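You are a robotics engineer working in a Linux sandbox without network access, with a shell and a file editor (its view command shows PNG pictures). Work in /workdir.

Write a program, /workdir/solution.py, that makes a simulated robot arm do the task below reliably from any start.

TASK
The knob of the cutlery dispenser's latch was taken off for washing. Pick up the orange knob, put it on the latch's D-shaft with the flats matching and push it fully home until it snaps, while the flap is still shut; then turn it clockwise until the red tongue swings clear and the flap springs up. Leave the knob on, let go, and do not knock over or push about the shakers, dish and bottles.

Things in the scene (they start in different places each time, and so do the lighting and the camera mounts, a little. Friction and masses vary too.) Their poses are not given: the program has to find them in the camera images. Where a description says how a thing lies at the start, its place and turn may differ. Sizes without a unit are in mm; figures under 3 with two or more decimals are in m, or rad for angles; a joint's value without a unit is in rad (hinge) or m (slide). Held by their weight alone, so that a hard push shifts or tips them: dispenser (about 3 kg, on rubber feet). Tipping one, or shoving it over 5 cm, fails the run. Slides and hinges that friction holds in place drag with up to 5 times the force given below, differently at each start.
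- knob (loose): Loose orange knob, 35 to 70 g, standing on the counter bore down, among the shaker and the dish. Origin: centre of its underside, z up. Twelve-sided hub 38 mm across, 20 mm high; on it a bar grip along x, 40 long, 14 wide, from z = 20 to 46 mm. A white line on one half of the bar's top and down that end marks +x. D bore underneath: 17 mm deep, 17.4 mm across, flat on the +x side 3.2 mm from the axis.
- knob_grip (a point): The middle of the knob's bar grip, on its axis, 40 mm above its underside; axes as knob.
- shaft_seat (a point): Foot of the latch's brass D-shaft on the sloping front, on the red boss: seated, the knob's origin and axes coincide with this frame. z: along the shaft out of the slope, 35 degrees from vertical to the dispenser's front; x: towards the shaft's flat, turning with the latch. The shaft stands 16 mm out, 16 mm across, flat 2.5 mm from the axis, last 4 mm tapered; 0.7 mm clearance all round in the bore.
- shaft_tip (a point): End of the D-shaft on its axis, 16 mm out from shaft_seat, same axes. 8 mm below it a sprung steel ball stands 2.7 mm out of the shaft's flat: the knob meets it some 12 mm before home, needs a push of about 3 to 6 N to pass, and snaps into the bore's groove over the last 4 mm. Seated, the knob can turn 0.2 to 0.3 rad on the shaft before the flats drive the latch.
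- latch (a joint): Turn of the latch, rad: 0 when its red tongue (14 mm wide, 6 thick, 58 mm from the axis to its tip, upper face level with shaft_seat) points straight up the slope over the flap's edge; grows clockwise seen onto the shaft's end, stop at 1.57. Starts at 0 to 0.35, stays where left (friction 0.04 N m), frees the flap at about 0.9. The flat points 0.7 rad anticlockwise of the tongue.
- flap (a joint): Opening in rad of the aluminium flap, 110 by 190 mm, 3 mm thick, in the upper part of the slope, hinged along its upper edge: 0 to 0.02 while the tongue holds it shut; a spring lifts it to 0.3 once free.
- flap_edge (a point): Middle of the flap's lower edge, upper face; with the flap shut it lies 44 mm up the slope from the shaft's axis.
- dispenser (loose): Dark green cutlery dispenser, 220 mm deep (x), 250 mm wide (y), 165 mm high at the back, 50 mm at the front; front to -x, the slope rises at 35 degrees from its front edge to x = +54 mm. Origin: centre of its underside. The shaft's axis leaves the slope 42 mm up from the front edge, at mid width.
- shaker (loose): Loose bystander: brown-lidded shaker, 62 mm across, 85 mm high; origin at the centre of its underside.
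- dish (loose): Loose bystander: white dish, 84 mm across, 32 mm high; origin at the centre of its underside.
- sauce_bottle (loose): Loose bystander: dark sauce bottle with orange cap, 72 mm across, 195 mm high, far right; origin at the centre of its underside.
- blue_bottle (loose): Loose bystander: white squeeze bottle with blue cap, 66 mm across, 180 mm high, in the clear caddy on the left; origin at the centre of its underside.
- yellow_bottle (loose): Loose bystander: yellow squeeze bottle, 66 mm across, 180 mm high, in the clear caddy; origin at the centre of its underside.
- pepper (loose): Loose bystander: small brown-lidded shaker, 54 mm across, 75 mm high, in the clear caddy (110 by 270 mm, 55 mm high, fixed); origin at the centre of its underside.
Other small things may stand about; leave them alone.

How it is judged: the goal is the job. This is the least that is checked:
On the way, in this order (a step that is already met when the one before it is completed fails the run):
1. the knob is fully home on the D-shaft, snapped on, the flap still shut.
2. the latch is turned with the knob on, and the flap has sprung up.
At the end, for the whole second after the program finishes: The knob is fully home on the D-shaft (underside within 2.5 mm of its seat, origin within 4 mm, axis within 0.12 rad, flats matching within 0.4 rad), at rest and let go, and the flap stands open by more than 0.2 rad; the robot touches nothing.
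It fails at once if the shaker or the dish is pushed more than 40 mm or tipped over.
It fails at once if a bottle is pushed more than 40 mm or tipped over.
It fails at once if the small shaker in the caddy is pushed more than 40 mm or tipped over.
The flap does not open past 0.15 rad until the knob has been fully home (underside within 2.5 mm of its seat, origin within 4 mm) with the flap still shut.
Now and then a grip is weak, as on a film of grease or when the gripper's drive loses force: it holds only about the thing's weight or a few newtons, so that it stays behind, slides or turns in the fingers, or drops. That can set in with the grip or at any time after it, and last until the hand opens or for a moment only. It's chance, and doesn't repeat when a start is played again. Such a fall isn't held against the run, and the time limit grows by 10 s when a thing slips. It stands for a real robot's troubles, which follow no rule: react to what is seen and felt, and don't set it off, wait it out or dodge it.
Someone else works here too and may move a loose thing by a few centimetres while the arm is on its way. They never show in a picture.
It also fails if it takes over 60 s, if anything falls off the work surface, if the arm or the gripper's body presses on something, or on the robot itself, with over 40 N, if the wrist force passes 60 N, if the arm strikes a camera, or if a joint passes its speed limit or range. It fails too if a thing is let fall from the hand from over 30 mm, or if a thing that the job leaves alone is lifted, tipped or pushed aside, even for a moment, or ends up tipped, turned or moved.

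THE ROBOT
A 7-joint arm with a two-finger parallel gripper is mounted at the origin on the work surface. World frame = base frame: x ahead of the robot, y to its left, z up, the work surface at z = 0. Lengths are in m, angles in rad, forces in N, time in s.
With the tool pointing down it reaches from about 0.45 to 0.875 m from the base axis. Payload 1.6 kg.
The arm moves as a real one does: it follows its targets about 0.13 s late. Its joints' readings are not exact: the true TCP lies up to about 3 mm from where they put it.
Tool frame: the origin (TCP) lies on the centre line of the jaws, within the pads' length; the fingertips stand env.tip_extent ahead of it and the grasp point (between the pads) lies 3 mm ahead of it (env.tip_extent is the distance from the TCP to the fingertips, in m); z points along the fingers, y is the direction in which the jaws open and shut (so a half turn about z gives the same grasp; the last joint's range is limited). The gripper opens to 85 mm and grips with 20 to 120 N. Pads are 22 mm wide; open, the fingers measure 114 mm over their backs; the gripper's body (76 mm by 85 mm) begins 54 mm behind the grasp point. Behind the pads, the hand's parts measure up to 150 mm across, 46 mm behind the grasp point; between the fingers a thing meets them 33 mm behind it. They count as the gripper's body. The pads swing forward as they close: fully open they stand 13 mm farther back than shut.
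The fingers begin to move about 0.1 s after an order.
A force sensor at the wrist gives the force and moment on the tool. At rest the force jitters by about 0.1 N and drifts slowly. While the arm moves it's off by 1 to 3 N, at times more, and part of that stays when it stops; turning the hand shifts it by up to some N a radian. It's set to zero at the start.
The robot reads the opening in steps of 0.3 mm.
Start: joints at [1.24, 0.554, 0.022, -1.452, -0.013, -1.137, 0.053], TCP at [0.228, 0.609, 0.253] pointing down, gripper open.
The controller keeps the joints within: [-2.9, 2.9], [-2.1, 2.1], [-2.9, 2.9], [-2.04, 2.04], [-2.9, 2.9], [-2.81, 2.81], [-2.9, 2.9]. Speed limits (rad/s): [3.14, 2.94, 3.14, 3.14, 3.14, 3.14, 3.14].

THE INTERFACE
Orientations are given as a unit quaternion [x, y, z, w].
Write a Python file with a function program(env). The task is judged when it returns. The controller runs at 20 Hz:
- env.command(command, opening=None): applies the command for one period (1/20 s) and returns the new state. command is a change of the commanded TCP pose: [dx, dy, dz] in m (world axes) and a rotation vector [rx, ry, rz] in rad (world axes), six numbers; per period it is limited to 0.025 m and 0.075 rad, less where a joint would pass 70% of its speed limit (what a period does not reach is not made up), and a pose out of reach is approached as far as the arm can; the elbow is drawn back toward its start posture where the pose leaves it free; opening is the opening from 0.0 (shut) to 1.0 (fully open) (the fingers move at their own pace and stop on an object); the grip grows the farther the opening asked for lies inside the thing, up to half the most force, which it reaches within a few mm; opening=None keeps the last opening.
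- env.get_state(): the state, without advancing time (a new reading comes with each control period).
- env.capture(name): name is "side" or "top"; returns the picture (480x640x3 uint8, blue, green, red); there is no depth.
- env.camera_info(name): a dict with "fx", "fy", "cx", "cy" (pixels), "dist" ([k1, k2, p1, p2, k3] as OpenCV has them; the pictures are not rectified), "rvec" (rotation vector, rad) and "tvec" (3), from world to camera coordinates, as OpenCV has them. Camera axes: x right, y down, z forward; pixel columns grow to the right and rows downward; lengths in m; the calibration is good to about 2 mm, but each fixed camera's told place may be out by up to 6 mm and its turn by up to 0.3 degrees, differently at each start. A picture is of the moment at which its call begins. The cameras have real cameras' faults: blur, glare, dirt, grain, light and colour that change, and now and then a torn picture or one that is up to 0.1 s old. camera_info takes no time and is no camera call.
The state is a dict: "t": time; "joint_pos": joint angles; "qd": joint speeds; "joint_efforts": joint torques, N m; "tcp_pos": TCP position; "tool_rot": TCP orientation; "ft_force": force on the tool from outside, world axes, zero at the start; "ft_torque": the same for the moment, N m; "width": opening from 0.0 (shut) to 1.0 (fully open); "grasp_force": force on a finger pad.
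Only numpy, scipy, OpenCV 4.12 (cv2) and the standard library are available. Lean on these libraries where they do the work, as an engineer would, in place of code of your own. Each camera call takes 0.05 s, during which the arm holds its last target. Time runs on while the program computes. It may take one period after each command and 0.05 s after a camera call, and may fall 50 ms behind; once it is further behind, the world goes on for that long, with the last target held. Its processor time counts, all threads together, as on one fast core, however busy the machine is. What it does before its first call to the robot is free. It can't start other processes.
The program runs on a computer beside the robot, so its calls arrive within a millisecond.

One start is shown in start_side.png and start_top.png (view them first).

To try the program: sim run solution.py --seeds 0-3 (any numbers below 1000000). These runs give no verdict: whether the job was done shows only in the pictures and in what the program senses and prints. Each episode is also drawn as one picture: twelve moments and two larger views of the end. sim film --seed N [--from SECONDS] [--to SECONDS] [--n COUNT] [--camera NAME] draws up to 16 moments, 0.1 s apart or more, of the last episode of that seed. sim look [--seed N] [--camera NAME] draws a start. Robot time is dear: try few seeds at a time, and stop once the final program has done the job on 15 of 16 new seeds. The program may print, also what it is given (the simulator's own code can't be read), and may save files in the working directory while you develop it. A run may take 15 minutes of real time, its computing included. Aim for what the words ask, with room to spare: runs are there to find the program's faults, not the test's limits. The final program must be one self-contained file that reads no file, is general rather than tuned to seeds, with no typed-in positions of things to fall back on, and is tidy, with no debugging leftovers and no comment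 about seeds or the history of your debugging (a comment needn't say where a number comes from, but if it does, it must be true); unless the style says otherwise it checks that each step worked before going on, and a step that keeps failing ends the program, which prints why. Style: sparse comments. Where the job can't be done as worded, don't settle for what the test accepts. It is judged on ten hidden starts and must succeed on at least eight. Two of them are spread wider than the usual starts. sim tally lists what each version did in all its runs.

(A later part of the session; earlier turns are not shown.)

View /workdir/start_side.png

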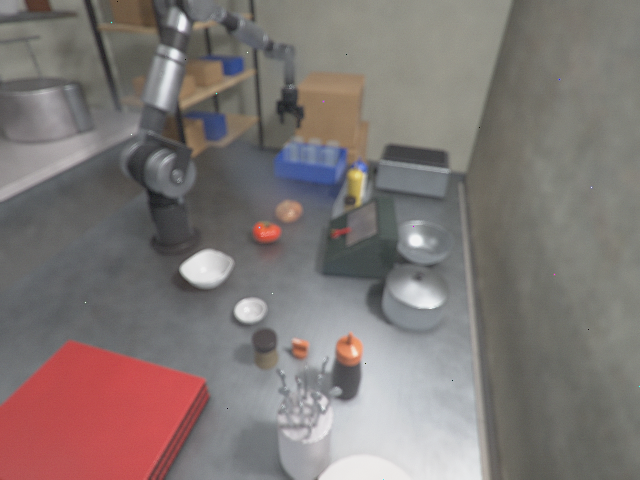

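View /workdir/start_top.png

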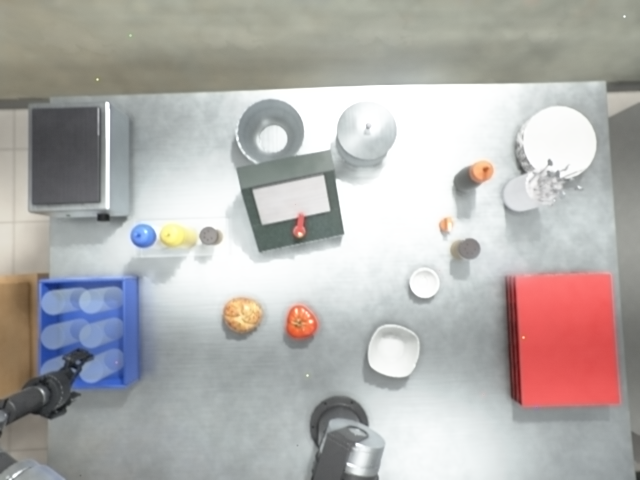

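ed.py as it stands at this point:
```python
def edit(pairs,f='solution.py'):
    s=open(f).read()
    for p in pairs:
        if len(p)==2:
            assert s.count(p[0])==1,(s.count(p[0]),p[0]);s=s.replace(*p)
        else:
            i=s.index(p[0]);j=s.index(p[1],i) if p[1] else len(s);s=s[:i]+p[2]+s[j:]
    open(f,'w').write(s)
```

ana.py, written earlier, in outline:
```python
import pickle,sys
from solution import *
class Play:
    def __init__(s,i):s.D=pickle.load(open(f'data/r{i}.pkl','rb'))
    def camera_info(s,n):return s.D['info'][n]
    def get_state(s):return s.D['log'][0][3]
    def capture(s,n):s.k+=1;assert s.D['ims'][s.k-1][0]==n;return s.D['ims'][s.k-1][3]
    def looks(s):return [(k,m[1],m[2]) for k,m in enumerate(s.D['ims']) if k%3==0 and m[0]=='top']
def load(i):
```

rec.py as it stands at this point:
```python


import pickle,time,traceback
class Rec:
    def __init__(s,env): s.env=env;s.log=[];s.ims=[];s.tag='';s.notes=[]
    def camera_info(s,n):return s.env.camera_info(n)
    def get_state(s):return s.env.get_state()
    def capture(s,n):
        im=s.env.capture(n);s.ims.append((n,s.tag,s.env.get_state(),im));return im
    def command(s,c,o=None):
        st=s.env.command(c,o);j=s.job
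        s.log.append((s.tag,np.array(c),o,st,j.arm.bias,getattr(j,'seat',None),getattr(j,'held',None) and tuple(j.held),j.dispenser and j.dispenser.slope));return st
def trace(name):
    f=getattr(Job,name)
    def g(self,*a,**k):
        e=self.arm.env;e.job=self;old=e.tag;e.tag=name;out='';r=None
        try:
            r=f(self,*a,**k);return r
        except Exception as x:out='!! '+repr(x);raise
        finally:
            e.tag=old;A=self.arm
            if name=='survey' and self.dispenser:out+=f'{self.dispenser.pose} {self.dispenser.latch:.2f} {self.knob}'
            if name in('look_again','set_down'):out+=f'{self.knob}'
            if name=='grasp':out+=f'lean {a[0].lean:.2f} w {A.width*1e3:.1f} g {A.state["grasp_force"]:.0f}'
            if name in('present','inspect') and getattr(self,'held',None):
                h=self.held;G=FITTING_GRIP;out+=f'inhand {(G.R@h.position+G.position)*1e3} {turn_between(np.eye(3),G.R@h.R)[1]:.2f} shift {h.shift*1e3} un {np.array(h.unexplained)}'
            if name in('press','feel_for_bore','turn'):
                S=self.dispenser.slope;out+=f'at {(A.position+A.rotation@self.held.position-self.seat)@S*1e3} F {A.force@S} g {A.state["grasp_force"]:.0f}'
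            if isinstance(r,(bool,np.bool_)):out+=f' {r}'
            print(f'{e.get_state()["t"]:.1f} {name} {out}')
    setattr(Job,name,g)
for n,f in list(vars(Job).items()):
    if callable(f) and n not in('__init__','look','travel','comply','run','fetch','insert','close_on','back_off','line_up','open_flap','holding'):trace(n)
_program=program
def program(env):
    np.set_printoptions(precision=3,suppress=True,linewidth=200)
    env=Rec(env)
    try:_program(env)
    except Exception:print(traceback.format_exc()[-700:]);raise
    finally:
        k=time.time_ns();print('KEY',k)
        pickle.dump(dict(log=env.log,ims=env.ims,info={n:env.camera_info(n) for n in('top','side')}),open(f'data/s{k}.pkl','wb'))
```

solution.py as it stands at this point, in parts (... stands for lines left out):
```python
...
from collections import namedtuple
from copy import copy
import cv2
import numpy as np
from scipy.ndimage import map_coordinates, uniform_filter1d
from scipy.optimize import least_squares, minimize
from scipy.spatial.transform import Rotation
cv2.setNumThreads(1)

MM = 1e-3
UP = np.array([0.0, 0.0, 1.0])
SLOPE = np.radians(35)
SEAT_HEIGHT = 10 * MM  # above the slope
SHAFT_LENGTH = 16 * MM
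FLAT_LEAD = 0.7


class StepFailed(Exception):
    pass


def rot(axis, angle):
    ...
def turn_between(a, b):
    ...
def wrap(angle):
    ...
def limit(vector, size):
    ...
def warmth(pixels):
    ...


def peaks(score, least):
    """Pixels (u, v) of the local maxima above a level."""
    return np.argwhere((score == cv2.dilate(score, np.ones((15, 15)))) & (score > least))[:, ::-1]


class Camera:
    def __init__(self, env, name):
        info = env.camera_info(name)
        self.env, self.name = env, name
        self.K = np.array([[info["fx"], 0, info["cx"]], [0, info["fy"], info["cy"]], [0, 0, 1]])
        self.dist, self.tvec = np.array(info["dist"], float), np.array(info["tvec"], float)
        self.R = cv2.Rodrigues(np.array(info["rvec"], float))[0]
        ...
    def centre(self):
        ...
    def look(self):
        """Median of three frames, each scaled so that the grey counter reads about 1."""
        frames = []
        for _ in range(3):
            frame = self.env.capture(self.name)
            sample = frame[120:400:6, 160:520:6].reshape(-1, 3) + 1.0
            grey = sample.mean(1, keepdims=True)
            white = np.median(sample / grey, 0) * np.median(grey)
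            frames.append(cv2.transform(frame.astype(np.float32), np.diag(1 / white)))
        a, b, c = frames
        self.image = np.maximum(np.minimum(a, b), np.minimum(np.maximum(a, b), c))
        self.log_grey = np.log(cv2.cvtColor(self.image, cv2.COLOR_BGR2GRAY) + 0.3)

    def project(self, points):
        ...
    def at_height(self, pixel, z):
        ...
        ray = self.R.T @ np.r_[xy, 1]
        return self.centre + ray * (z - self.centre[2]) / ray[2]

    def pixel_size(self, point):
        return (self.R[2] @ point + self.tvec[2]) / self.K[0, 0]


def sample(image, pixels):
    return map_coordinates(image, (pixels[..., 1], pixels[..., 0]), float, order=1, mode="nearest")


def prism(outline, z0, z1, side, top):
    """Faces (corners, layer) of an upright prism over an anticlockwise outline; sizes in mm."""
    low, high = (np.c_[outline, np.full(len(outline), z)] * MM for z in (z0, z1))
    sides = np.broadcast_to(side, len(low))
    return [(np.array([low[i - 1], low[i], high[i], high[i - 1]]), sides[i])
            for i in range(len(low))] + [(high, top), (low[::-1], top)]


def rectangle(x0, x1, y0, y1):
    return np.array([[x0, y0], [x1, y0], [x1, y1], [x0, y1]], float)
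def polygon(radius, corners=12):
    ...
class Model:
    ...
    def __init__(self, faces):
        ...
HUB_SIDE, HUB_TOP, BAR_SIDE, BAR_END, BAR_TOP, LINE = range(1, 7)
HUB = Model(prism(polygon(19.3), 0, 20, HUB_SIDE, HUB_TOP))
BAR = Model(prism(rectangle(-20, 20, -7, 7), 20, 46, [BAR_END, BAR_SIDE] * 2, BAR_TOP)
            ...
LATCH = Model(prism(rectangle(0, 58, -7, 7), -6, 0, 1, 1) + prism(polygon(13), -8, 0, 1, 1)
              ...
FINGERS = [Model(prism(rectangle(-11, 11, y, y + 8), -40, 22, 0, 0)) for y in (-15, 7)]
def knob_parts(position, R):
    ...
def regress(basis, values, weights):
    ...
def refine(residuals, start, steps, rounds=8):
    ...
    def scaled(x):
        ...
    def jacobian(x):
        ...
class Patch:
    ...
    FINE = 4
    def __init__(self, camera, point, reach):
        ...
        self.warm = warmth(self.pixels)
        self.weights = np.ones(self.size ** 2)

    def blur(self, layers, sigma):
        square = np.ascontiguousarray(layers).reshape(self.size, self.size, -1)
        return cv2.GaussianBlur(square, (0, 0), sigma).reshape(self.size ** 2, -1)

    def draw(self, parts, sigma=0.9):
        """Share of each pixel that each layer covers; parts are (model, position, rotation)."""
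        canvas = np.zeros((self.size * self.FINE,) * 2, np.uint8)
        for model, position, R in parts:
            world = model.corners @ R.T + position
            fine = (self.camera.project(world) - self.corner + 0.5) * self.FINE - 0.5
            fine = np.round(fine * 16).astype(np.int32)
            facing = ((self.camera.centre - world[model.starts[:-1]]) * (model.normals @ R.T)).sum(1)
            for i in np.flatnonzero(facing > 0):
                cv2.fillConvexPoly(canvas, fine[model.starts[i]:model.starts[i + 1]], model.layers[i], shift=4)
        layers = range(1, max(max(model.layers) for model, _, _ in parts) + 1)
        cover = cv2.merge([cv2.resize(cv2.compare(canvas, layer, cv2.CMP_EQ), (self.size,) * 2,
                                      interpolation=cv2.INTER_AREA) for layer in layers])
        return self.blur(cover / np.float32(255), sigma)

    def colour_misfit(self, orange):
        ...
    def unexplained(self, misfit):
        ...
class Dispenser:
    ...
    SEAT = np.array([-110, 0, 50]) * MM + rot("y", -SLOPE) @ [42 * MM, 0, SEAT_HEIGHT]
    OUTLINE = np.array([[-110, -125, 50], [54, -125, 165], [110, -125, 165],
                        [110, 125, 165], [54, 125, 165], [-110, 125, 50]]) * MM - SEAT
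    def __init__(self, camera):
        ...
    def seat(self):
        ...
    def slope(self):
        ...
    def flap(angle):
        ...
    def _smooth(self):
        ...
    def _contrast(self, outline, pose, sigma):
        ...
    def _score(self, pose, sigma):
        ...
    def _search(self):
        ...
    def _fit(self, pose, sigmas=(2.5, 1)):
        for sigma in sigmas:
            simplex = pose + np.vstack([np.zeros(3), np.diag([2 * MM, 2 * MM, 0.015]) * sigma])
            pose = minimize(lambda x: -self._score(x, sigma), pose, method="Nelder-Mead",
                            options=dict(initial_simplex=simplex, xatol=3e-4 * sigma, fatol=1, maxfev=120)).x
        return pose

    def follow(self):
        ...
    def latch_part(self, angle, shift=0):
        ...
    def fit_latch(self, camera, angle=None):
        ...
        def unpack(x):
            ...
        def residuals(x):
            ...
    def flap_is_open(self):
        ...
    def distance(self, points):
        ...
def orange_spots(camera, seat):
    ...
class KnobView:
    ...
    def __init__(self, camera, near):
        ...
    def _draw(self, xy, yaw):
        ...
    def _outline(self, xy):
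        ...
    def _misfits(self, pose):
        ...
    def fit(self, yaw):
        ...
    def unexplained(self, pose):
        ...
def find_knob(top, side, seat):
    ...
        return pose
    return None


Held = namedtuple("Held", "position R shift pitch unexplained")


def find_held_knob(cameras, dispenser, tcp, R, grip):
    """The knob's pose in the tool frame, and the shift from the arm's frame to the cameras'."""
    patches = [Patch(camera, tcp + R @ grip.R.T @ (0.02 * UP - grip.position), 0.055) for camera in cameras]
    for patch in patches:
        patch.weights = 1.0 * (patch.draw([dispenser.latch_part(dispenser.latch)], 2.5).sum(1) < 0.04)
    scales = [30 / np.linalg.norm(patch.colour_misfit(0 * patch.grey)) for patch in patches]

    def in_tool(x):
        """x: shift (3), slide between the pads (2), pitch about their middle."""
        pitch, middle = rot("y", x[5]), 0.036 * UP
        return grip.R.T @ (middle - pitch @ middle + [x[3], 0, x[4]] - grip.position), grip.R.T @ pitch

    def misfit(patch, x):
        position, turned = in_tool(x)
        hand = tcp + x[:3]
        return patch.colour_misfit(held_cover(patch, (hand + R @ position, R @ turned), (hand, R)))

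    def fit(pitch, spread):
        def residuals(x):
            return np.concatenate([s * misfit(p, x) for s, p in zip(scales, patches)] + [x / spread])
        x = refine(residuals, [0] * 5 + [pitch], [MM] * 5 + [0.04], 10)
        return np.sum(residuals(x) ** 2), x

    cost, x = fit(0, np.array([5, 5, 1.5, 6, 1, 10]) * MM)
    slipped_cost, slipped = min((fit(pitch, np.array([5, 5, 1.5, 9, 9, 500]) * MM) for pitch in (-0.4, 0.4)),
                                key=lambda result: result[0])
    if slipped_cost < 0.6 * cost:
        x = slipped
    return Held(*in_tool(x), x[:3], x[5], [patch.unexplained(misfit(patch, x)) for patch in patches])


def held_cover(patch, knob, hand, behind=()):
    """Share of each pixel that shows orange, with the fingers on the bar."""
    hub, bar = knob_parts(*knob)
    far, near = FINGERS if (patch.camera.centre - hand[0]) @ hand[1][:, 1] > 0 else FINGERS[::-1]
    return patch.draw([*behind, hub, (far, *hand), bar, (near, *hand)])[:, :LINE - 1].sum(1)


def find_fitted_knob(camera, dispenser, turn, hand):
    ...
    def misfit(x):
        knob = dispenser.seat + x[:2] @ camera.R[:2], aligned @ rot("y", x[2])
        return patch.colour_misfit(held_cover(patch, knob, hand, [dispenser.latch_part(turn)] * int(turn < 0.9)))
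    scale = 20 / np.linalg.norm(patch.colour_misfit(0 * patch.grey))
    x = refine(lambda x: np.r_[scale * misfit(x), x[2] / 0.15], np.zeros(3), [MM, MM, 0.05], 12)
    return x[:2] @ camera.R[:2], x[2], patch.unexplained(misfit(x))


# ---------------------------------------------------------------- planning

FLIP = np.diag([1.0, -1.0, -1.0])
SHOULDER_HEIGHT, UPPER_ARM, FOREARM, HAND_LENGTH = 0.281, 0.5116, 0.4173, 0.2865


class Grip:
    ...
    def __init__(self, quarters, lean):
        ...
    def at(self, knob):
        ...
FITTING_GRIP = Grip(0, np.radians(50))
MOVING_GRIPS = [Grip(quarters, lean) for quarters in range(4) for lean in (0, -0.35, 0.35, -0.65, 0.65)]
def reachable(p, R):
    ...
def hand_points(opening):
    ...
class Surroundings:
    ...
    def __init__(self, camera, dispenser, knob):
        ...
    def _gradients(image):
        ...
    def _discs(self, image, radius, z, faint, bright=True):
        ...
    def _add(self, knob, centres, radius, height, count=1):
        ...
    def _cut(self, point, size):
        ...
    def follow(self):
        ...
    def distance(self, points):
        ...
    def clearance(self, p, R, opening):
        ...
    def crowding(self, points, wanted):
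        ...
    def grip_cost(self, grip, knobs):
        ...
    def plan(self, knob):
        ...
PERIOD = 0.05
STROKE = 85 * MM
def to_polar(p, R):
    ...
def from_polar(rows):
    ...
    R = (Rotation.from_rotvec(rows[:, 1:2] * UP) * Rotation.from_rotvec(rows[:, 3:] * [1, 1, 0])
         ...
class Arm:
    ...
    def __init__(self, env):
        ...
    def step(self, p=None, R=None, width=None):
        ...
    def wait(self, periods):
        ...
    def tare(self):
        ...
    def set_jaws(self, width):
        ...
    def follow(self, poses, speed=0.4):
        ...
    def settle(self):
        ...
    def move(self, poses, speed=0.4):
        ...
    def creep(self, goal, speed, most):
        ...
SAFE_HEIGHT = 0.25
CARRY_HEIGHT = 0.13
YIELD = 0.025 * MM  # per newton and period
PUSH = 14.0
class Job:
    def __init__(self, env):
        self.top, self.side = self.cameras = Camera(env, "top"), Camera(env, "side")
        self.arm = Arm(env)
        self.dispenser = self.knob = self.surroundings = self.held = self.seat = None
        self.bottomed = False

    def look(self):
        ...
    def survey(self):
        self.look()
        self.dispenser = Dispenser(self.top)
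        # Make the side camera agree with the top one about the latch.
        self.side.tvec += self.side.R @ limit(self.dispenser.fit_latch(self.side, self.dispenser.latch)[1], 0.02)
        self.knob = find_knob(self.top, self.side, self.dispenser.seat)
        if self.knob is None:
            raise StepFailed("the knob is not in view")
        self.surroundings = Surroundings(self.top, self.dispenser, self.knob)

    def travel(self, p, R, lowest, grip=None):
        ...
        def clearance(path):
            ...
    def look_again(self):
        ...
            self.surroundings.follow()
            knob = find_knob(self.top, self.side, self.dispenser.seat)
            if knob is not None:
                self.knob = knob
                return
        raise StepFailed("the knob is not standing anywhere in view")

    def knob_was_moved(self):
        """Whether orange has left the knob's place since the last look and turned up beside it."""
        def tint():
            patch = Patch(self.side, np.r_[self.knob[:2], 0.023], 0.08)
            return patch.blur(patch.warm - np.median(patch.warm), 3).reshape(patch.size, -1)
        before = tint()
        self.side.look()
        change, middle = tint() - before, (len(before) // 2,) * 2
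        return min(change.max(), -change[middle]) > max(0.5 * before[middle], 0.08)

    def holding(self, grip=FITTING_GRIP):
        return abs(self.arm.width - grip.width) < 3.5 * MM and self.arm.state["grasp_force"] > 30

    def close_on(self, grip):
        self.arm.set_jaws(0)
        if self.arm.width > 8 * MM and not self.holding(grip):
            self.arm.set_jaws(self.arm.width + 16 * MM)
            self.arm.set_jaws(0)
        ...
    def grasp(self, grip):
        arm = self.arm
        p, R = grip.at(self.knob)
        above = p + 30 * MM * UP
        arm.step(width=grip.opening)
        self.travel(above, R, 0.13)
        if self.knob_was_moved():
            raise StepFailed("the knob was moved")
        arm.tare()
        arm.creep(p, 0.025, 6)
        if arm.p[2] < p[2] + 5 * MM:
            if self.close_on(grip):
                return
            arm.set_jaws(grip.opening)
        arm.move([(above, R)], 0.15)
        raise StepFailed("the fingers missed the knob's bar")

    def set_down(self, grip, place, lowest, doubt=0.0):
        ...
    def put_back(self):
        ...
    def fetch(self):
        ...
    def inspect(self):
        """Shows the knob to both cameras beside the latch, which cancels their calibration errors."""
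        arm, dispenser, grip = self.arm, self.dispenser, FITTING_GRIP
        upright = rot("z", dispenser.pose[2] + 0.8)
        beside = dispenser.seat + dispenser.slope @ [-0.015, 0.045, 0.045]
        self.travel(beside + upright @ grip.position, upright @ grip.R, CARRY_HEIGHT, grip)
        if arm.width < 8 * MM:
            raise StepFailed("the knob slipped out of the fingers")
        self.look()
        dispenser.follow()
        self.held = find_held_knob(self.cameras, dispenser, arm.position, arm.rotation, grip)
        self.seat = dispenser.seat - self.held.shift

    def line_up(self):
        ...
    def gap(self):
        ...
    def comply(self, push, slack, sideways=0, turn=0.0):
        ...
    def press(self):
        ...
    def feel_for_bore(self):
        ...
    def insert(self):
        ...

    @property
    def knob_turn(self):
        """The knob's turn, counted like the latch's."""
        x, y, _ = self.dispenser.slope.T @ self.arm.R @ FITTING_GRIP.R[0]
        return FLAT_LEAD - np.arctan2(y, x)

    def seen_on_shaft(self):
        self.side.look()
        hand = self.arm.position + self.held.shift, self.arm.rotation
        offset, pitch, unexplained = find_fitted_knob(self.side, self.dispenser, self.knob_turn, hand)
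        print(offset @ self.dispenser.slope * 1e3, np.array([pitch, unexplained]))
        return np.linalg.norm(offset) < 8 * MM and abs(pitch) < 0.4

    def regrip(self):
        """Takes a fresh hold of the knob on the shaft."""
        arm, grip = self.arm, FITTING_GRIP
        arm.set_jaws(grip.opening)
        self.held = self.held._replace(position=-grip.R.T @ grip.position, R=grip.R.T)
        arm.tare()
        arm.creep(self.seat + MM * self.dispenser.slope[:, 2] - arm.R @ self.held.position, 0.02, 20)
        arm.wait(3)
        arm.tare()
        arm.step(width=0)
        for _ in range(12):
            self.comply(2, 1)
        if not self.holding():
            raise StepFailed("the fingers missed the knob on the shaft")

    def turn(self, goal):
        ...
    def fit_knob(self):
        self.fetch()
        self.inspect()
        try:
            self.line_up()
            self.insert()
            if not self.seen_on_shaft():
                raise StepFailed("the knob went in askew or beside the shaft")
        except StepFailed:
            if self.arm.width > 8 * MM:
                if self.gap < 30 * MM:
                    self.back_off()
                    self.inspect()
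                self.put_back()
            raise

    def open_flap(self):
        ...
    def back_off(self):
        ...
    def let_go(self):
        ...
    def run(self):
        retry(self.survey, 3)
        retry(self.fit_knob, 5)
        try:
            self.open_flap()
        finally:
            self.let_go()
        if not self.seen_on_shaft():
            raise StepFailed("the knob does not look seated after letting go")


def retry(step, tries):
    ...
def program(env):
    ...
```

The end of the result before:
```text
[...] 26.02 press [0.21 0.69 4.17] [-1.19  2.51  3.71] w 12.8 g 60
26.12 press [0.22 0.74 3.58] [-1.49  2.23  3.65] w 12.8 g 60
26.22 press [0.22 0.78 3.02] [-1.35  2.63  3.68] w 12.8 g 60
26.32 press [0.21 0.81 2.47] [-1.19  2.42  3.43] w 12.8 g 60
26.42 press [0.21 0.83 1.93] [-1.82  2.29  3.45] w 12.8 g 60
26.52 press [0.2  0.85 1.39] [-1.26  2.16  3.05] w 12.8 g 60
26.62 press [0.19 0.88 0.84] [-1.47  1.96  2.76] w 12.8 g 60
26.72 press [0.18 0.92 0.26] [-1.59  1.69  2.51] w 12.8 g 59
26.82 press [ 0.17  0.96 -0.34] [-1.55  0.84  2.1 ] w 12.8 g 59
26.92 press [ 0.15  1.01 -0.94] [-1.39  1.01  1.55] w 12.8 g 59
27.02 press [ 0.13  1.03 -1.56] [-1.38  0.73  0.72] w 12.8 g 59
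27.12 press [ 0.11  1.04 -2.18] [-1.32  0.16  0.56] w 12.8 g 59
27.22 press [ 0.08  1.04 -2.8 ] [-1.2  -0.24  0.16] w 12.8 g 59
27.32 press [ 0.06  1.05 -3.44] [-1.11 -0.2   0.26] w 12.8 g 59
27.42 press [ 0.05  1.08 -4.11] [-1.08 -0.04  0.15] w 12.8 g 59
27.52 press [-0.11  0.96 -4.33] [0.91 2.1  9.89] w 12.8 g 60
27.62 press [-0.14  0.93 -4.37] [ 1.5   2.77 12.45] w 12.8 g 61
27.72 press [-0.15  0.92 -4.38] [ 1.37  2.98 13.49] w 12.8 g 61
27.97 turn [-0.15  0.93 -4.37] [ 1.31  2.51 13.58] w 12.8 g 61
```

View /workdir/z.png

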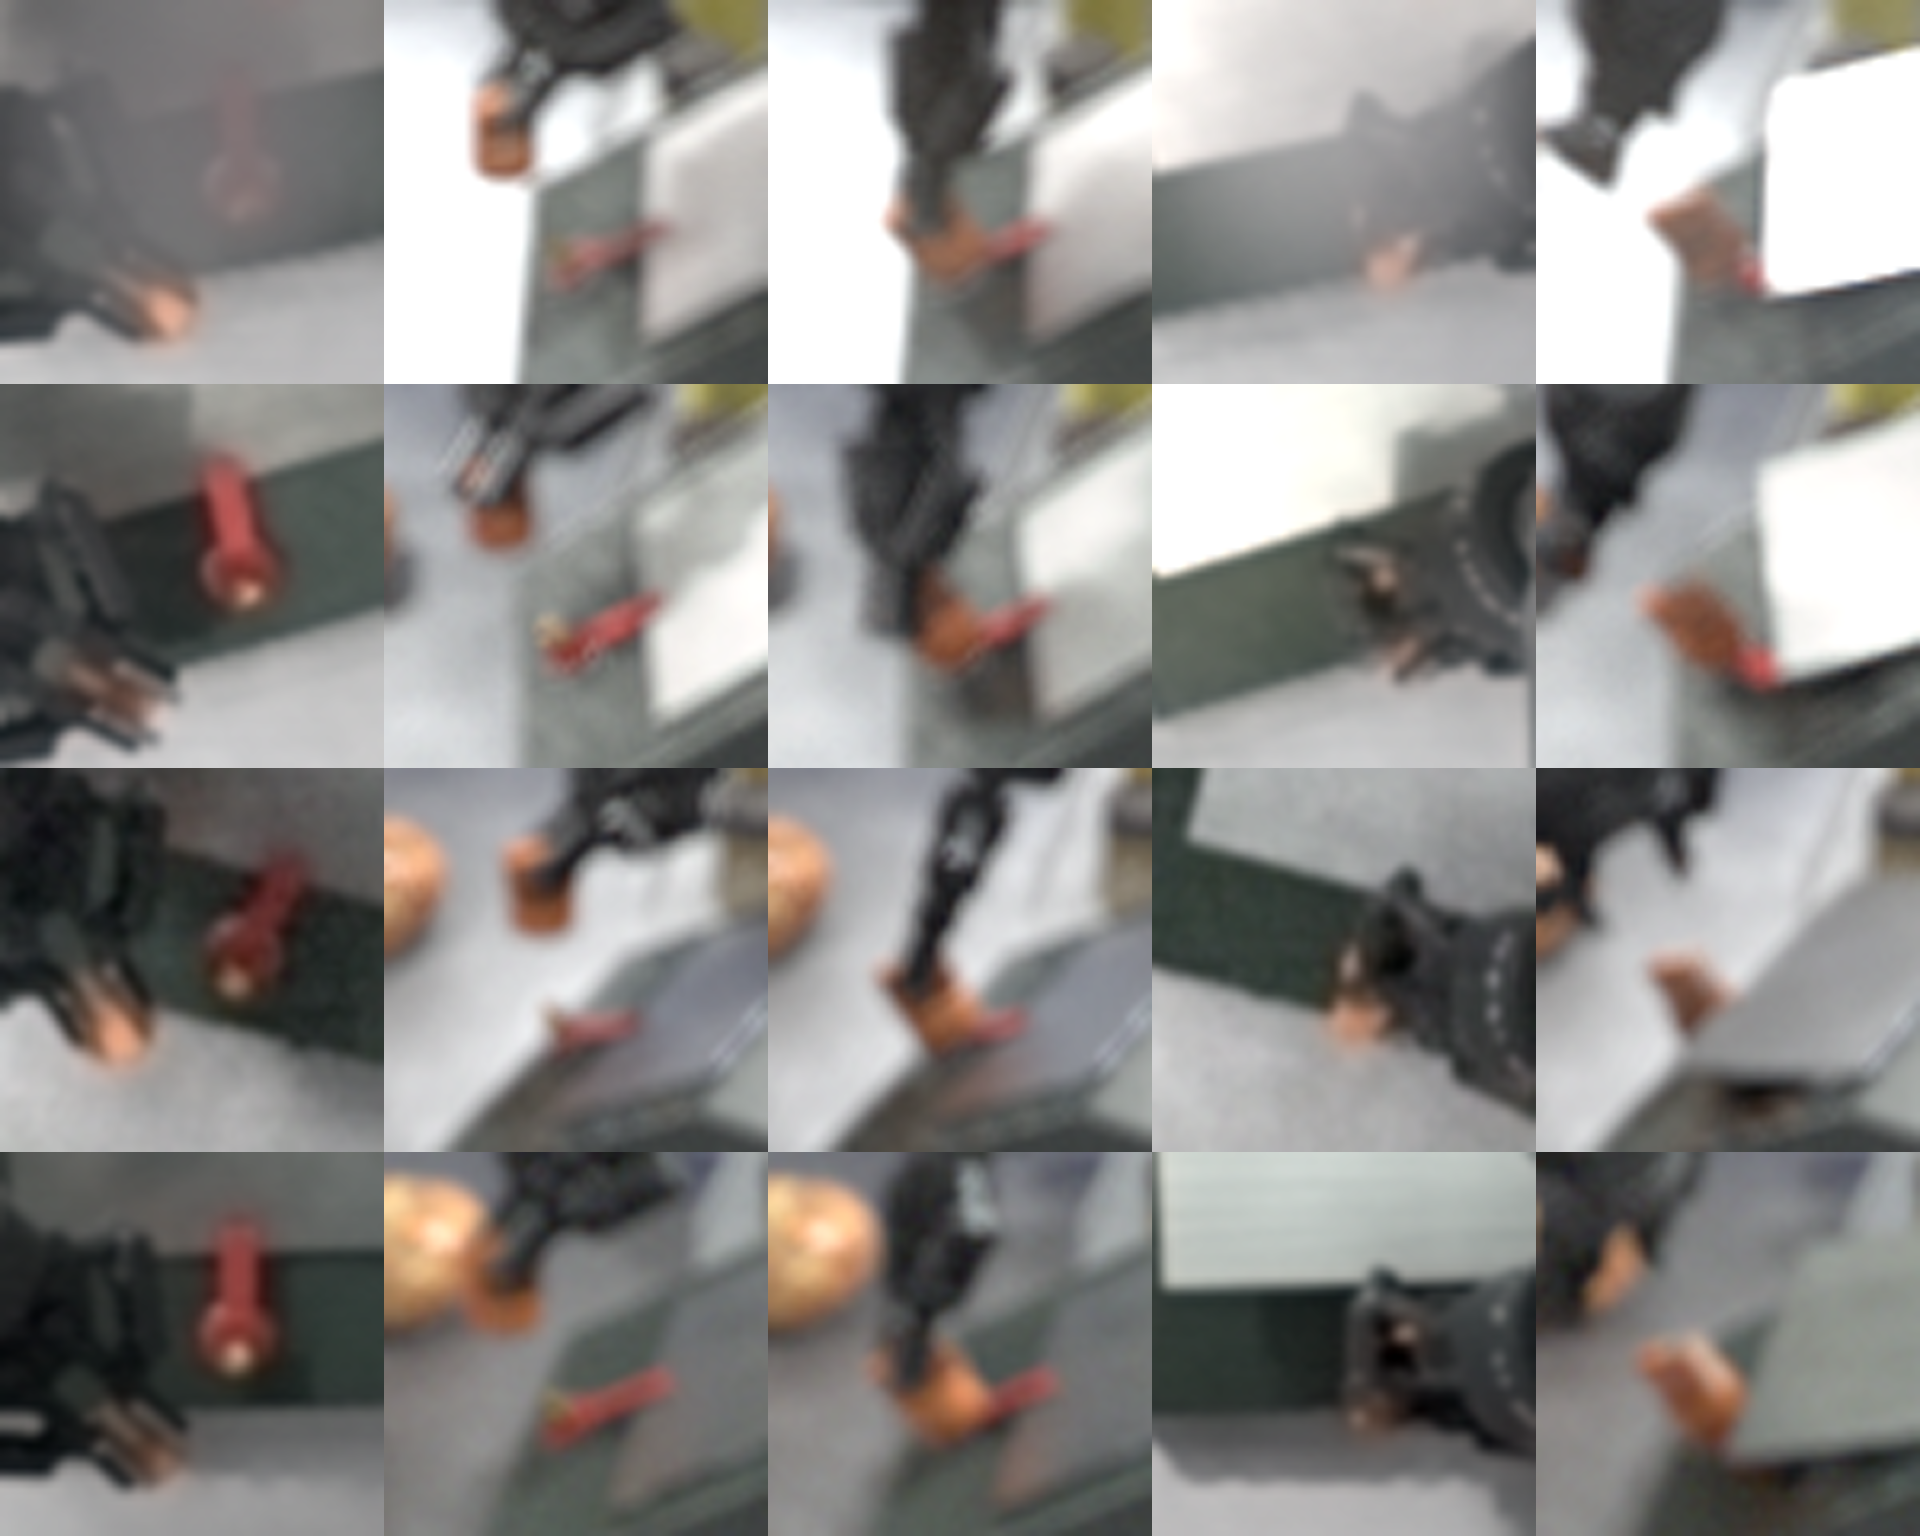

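```bash
cd /workdir; cat > a5.py <<'E'
exec(open('t3.py').read().split('T=[]')[0])
T=[]
for i in range(16):
    j=Job(Env(i));j.look();c=j.top;im=cv2.GaussianBlur(c.log_grey,(0,0),1);a=np.linspace(-1.3,2.0,50);U=np.c_[np.cos(a),np.sin(a),0*a]
    def sc(x):
        o=np.r_[x[:2],.01];return -np.mean(np.arcsinh((sample(im,c.project(o+U*(x[2]+.003)))-sample(im,c.project(o+U*(x[2]-.003))))/.1))
    x=min(([x,y,r] for x in np.arange(-.016,.017,.004) for y in np.arange(-.016,.017,.004) for r in (.075,.08,.085,.09)),key=sc)
    r=minimize(sc,x,method='Nelder-Mead',options=dict(initial_simplex=x+np.vstack([np.zeros(3),np.eye(3)*.002])));print(i,r.x*1e3,r.fun)
    u=c.project([0,0,0]);t=cv2.resize(np.clip(cv2.getRectSubPix(c.image,(90,90),tuple(u))*170,0,255).astype(np.uint8),(225,225))
    for p in c.project(np.r_[r.x[:2],.01]+U[::4]*r.x[2]):cv2.circle(t,tuple(map(int,(p-u+45)*2.5)),1,(0,255,0))
    T.append(t)
cv2.imwrite('z.png',np.vstack([np.hstack(T[:8]),np.hstack(T[8:])]))
E
python3 a5.py
```

View /workdir/z.png

```text
0 [ 6.111  3.272 85.781] -1.6284151652627292
1 [-0.946  9.479 84.659] -1.803191032582801
2 [ 6.933  1.239 85.822] -1.6594275742958229
3 [ 1.516 -3.612 85.075] -1.7274366858039127
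4 [-1.51   3.254 84.111] -2.1393241924808954
5 [ 1.686  3.33  86.484] -1.1220915143226422
6 [ 0.045 -4.128 84.023] -2.186206299498383
7 [ 0.985 -3.282 85.323] -1.6587270196062096
8 [ 3.189 -0.09  84.991] -1.721802833069057
9 [ 8.984  3.874 85.745] -1.55385371477122
10 [ 3.712  2.39  84.498] -1.8350784813562027
11 [-2.639  1.361 81.817] -0.78068567040246
12 [ 4.846  6.282 84.461] -1.6881068830325525
13 [ 5.222  2.922 85.888] -1.5267322854209187
14 [-1.821  3.83  85.832] -1.530455142571375
15 [ 0.028  2.961 85.147] -1.8367040959266219
```

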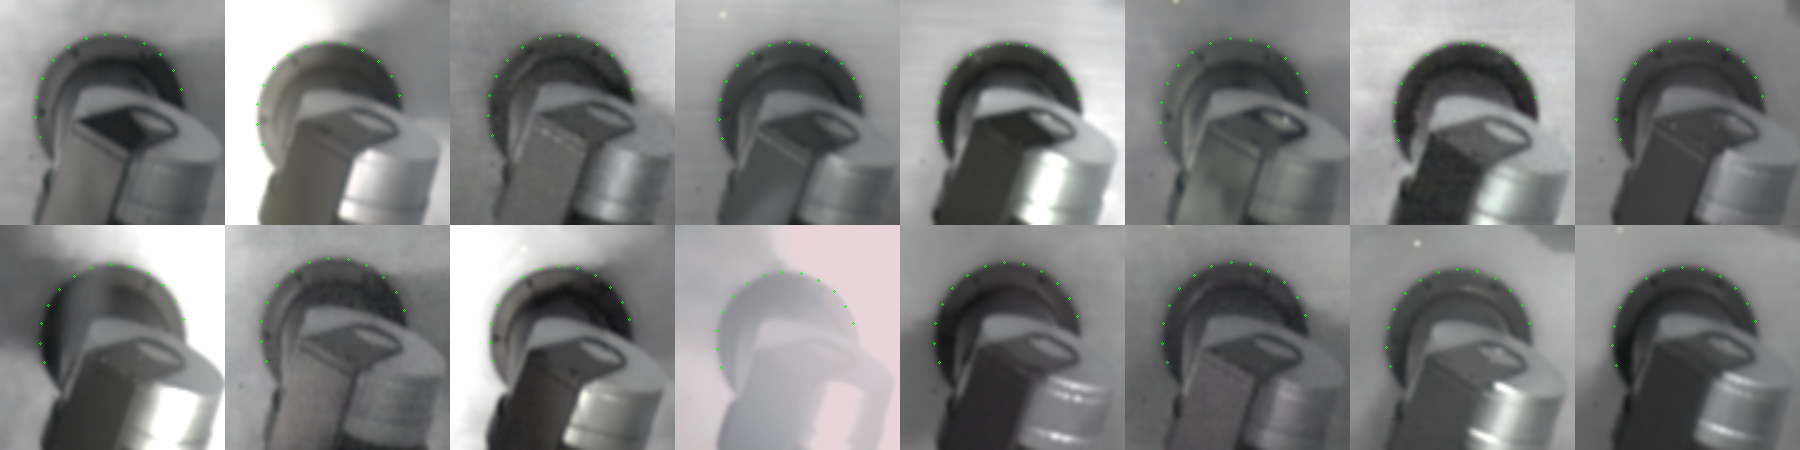

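```bash
cd /workdir; python3 - <<'E'
from ed import edit
edit([
('''def sample(image, pixels):
    return map_coordinates(image, (pixels[..., 1], pixels[..., 0]), float, order=1, mode="nearest")


''',''),
('class Camera:','''def sample(image, pixels):
    return map_coordinates(image, (pixels[..., 1], pixels[..., 0]), float, order=1, mode="nearest")


class Camera:'''),
('''            sample = frame[120:400:6, 160:520:6].reshape(-1, 3) + 1.0
            grey = sample.mean(1, keepdims=True)
            white = np.median(sample / grey, 0) * np.median(grey)
''','''            middle = frame[120:400:6, 160:520:6].reshape(-1, 3) + 1.0
            grey = middle.mean(1, keepdims=True)
            white = np.median(middle / grey, 0) * np.median(grey)
'''),
('''self.tvec[2]) / self.K[0, 0]
''','''self.tvec[2]) / self.K[0, 0]

    def correct(self, error):
        """Takes out the offset by which things seem displaced."""
        self.tvec = self.tvec + self.R @ error

    def base_error(self):
        """Where the robot's round foot, which stands on the origin, seems to be."""
        image = cv2.GaussianBlur(self.log_grey, (0, 0), 1)
        angles, steps = np.linspace(-1.3, 2.0, 50), np.arange(-16, 17) * MM
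        rim = np.c_[np.cos(angles), np.sin(angles), 0 * angles]
        errors = np.array([[x, y, 0] for x in steps for y in steps])
        outer, inner = (sample(image, self.project(errors[:, None] + (FOOT_RADIUS + d) * rim + FOOT_HEIGHT * UP))
                        for d in (3 * MM, -3 * MM))
        score = np.arcsinh((outer - inner) / 0.1).mean(1)
        return errors[score.argmax()] if score.max() > 0.5 else np.zeros(3)
'''),
("FLAT_LEAD = 0.7\n","FLAT_LEAD = 0.7  # from the tongue to the shaft's flat\nFOOT_RADIUS, FOOT_HEIGHT = 85 * MM, 15 * MM\n"),
('''        self.dispenser = Dispenser(self.top)
''','''        self.top.correct(self.top.base_error())
        self.dispenser = Dispenser(self.top)
'''),
("self.side.tvec += self.side.R @ limit(self.dispenser.fit_latch(self.side, self.dispenser.latch)[1], 0.02)","self.side.correct(limit(self.dispenser.fit_latch(self.side, self.dispenser.latch)[1], 0.02))\n        self.backdrops = [copy(camera) for camera in self.cameras]"),
("self.surroundings = self.held","self.surroundings = self.backdrops = self.held"),
("def find_held_knob(cameras, dispenser,","def find_held_knob(cameras, backdrops, dispenser,"),
("find_held_knob(self.cameras, dispenser,","find_held_knob(self.cameras, self.backdrops, dispenser,"),
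('''    for patch in patches:
        patch.weights = 1.0 * (patch.draw([dispenser.latch_part(dispenser.latch)], 2.5).sum(1) < 0.04)
''','''    for patch, backdrop in zip(patches, backdrops):
        latch = patch.draw([dispenser.latch_part(dispenser.latch)], 2.5).sum(1)
        patch.weights = 1.0 * ((latch < 0.04) & (Patch(backdrop, middle, 0.055).tint() < 0.08))
'''),
("    patches = [Patch(camera, tcp + R @ grip.R.T @ (0.02 * UP - grip.position), 0.055) for","    middle = tcp + R @ grip.R.T @ (0.02 * UP - grip.position)\n    patches = [Patch(camera, middle, 0.055) for"),
("pitch, middle = rot","pitch, pivot = rot"),("(middle - pitch @ middle +","(pivot - pitch @ pivot +"),
("    def draw(self, parts","    def tint(self):\n        return self.blur(self.warm - np.median(self.warm), 1.5).ravel()\n\n    def draw(self, parts"),
('def held_cover','# ---------------------------------------------------------------- planning','''def held_cover(patch, knob, hand, behind=(), before=()):
    """Share of each pixel that shows orange, with the fingers on the bar."""
    hub, bar = knob_parts(*knob)
    far, near = FINGERS if (patch.camera.centre - hand[0]) @ hand[1][:, 1] > 0 else FINGERS[::-1]
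    return patch.draw([*behind, hub, (far, *hand), bar, (near, *hand), *before])[:, :LINE - 1].sum(1)


def find_fitted_knob(camera, dispenser, turn, hand, opened):
    """The knob's offset from the seat across the picture, and its pitch."""
    patch = Patch(camera, dispenser.seat + 0.025 * dispenser.slope[:, 2], 0.05)
    aligned = dispenser.slope @ rot("z", FLAT_LEAD - turn)
    latch = dispenser.latch_part(max(dispenser.latch, turn - PLAY))
    flap = Model([(dispenser.flap(0.3), 0)]), dispenser.seat, rot("z", dispenser.pose[2])
    scale = 20 / np.linalg.norm(patch.colour_misfit(0 * patch.grey))

    def residuals(x):
        knob = dispenser.seat + x[:2] @ camera.R[:2], aligned @ rot("y", x[2])
        cover = held_cover(patch, knob, hand, [latch], [flap] if opened else [])
        return np.r_[scale * patch.colour_misfit(cover), x[2] / 0.15]
    x = refine(residuals, np.zeros(3), [MM, MM, 0.05], 12)
    return x[:2] @ camera.R[:2], x[2]


'''),
("FOOT_RADIUS, FOOT_HEIGHT =","PLAY = 0.25  # of the knob on the shaft\nFOOT_RADIUS, FOOT_HEIGHT ="),
('    def seen_on_shaft','    def regrip','''    def seen_on_shaft(self, opened=False):
        self.side.look()
        hand = self.arm.position + self.held.shift, self.arm.rotation
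        offset, pitch = find_fitted_knob(self.side, self.dispenser, self.knob_turn, hand, opened)
        return np.linalg.norm(offset) < 9 * MM and abs(pitch) < 0.4

'''),
('''        if not self.seen_on_shaft():
            raise StepFailed("the knob does''','''        if not self.seen_on_shaft(opened=True):
            raise StepFailed("the knob does'''),
('    def knob_was_moved','    def holding','''    def knob_was_moved(self):
        """Whether orange has left the knob's place since the last look and turned up beside it."""
        def tints():
            return [Patch(camera, np.r_[self.knob[:2], 0.023], 0.055).tint() for camera in self.cameras]
        earlier = tints()
        self.look()
        for before, after in zip(earlier, tints()):
            level = 0.35 * max(before.max(), 0.2)
            if min((after - before)[before < level].max(), (before - after).max()) > level:
                return True
        return False

'''),
])
edit([("_program=program",'''_ffk=find_fitted_knob
def find_fitted_knob(*a):
    r=_ffk(*a);print('   fitted',r[0]@a[1].slope*1e3,'%.2f'%r[1]);return r
_program=program''')],'rec.py')
E
cat > ev.py <<'E'
from ana import *
import solution as S
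def truth(e):
    L=[l for l in e.D['log'] if l[0]=='turn'];P=np.array([l[3]['tcp_pos'] for l in L]);R=Rotation.from_quat([l[3]['tool_rot'] for l in L]).as_matrix();G=FITTING_GRIP
    K=R@G.R.T;O=P-K@G.position;A=np.concatenate([K[:,:,:2],-np.tile(np.eye(3),(len(L),1,1))],2)[8:].reshape(-1,5)
    return P[0],R[0],np.linalg.lstsq(A,-O[8:].ravel(),rcond=None)[0][:2]
J=[(i,)+load(i) for i in sys.argv[1:]]
for w,tip,th in ((11,22,8),(9,20,7),(8,18,7)):
  S.FINGERS[:]=[Model(prism(rectangle(-w,w,y,y+th),-40,tip,0,0)) for y in(-7-th,7)];print(w,tip)
  for i,e,j in J:
    p,R,a=truth(e);k,tag,s=[l for l in e.looks() if l[1]=='inspect'][-1];e.k=k;j.look();G=FITTING_GRIP;d=j.dispenser;d.follow()
    h=find_held_knob(j.cameras,j.backdrops,d,s['tcp_pos'],Rotation.from_quat(s['tool_rot']).as_matrix(),G);o=[]
    for k in [k for k,m in enumerate(e.D['ims']) if k%3==0 and m[1]=='seen_on_shaft'][-2:]:
        e.k=k;j.side.look();s=e.D['ims'][k][2];j.arm.R=Rotation.from_quat(s['tool_rot']).as_matrix();r=find_fitted_knob(j.side,d,j.knob_turn,(s['tcp_pos']+h.shift,j.arm.R),j.knob_turn>1);o+=[np.linalg.norm(r[0])*1e3,r[1]]
    print(' ',i,'err',(p+R@h.position-d.seat+h.shift)@d.slope*1e3,'a true',a*1e3,'est',(G.R@h.position+G.position)*1e3,'%.2f'%h.pitch,'shift',h.shift*1e3,np.array(h.unexplained),np.array(o))
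for i,e,j in J:
    I=e.D['ims']
    for k in range(0,len(I),3):
        if I[k][1]=='look_again' and I[k][0]=='top':e.k=k;j.look();kn=find_knob(j.top,j.side,j.dispenser.seat)
        if I[k][1]=='knob_was_moved':
            c=getattr(j,I[k][0]);f=lambda:Patch(c,np.r_[kn[:2],.023],.055).tint();b=f();e.k=k;c.look();a=f();m=max(b.max(),.2);print(i,c.name,'%.2f %.2f'%((a-b)[b<.35*m].max()/m,(b-a).max()/m),end=' | ')
    print()
E
python3 ev.py 0 1 2 3
```

```text
11 22
  0 err [-0.67  1.94 -1.81] a true [-6.35  2.15] est [-10.12   0.     1.88] 0.00 shift [-1.74  4.85 -2.11] [0.03 0.14] [ 5.41 -0.01  9.09 -0.05]
  1 err [-0.87  1.75 -4.63] a true [10.28  2.27] est [4.42 0.   0.45] 0.00 shift [-1.48  8.85 -3.16] [0.11 0.14] [ 3.58 -0.06  6.37  0.01]
  2 err [-0.6   2.37 -1.19] a true [-7.82  2.39] est [-11.7    0.     2.21] 0.00 shift [ 0.49  5.87 -1.16] [0.03 0.13] [ 3.82  0.03  1.36 -0.18]
  3 err [-0.62  0.81 -0.52] a true [-2.56  2.39] est [-4.75  0.    1.07] 0.01 shift [-2.19  3.44 -1.65] [0.08 0.07] [ 3.92 -0.01  4.72 -0.05]
9 20
  0 err [-0.48  1.34 -0.97] a true [-6.35  2.15] est [-7.45  0.    2.27] 0.01 shift [-3.33  2.56 -2.96] [0.03 0.15] [ 5.63 -0.07  9.09 -0.05]
  1 err [-0.62  1.45 -4.77] a true [10.28  2.27] est [6.44 0.   0.92] 0.00 shift [-1.92  7.28 -4.48] [0.12 0.17] [ 6.69 -0.04  6.37  0.01]
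  2 err [-0.42  1.44 -0.39] a true [-7.82  2.39] est [-9.39  0.    2.4 ] 0.00 shift [-1.82  4.4  -1.73] [0.04 0.14] [ 3.6   0.01  1.36 -0.18]
  3 err [0.02 1.24 0.31] a true [-2.56  2.39] est [-4.1   0.    0.47] 0.01 shift [-2.92  3.44 -0.41] [0.1  0.07] [ 2.77  0.01  4.72 -0.05]
8 18
  0 err [-0.75  1.2  -0.87] a true [-6.35  2.15] est [-7.42  0.    2.41] 0.00 shift [-3.52  2.36 -3.16] [0.03 0.16] [ 5.63 -0.07  9.09 -0.05]
  1 err [-0.53  1.3  -5.05] a true [10.28  2.27] est [8.61 0.   1.13] 0.01 shift [-2.67  5.69 -5.88] [0.11 0.18] [ 5.92 -0.12  6.37  0.01]
  2 err [-0.36  1.25 -0.12] a true [-7.82  2.39] est [-8.87  0.    2.53] 0.00 shift [-2.33  4.08 -1.85] [0.04 0.15] [ 3.88  0.    1.36 -0.18]
  3 err [ 1.65 -0.12  2.81] a true [-2.56  2.39] est [0.41 0.   0.41] 0.01 shift [-5.82 -0.74  0.54] [0.1  0.07] [ 3.72 -0.04  4.72 -0.05]
0 side 0.08 0.28 | 0 side 0.14 1.16 | 0 side 0.20 1.12 | 
1 side 0.07 0.26 | 1 side 0.26 0.97 | 
2 side 0.65 0.89 | 2 side 0.02 0.81 | 
3 side 0.03 0.67 | 3 side 0.03 0.99 |
```

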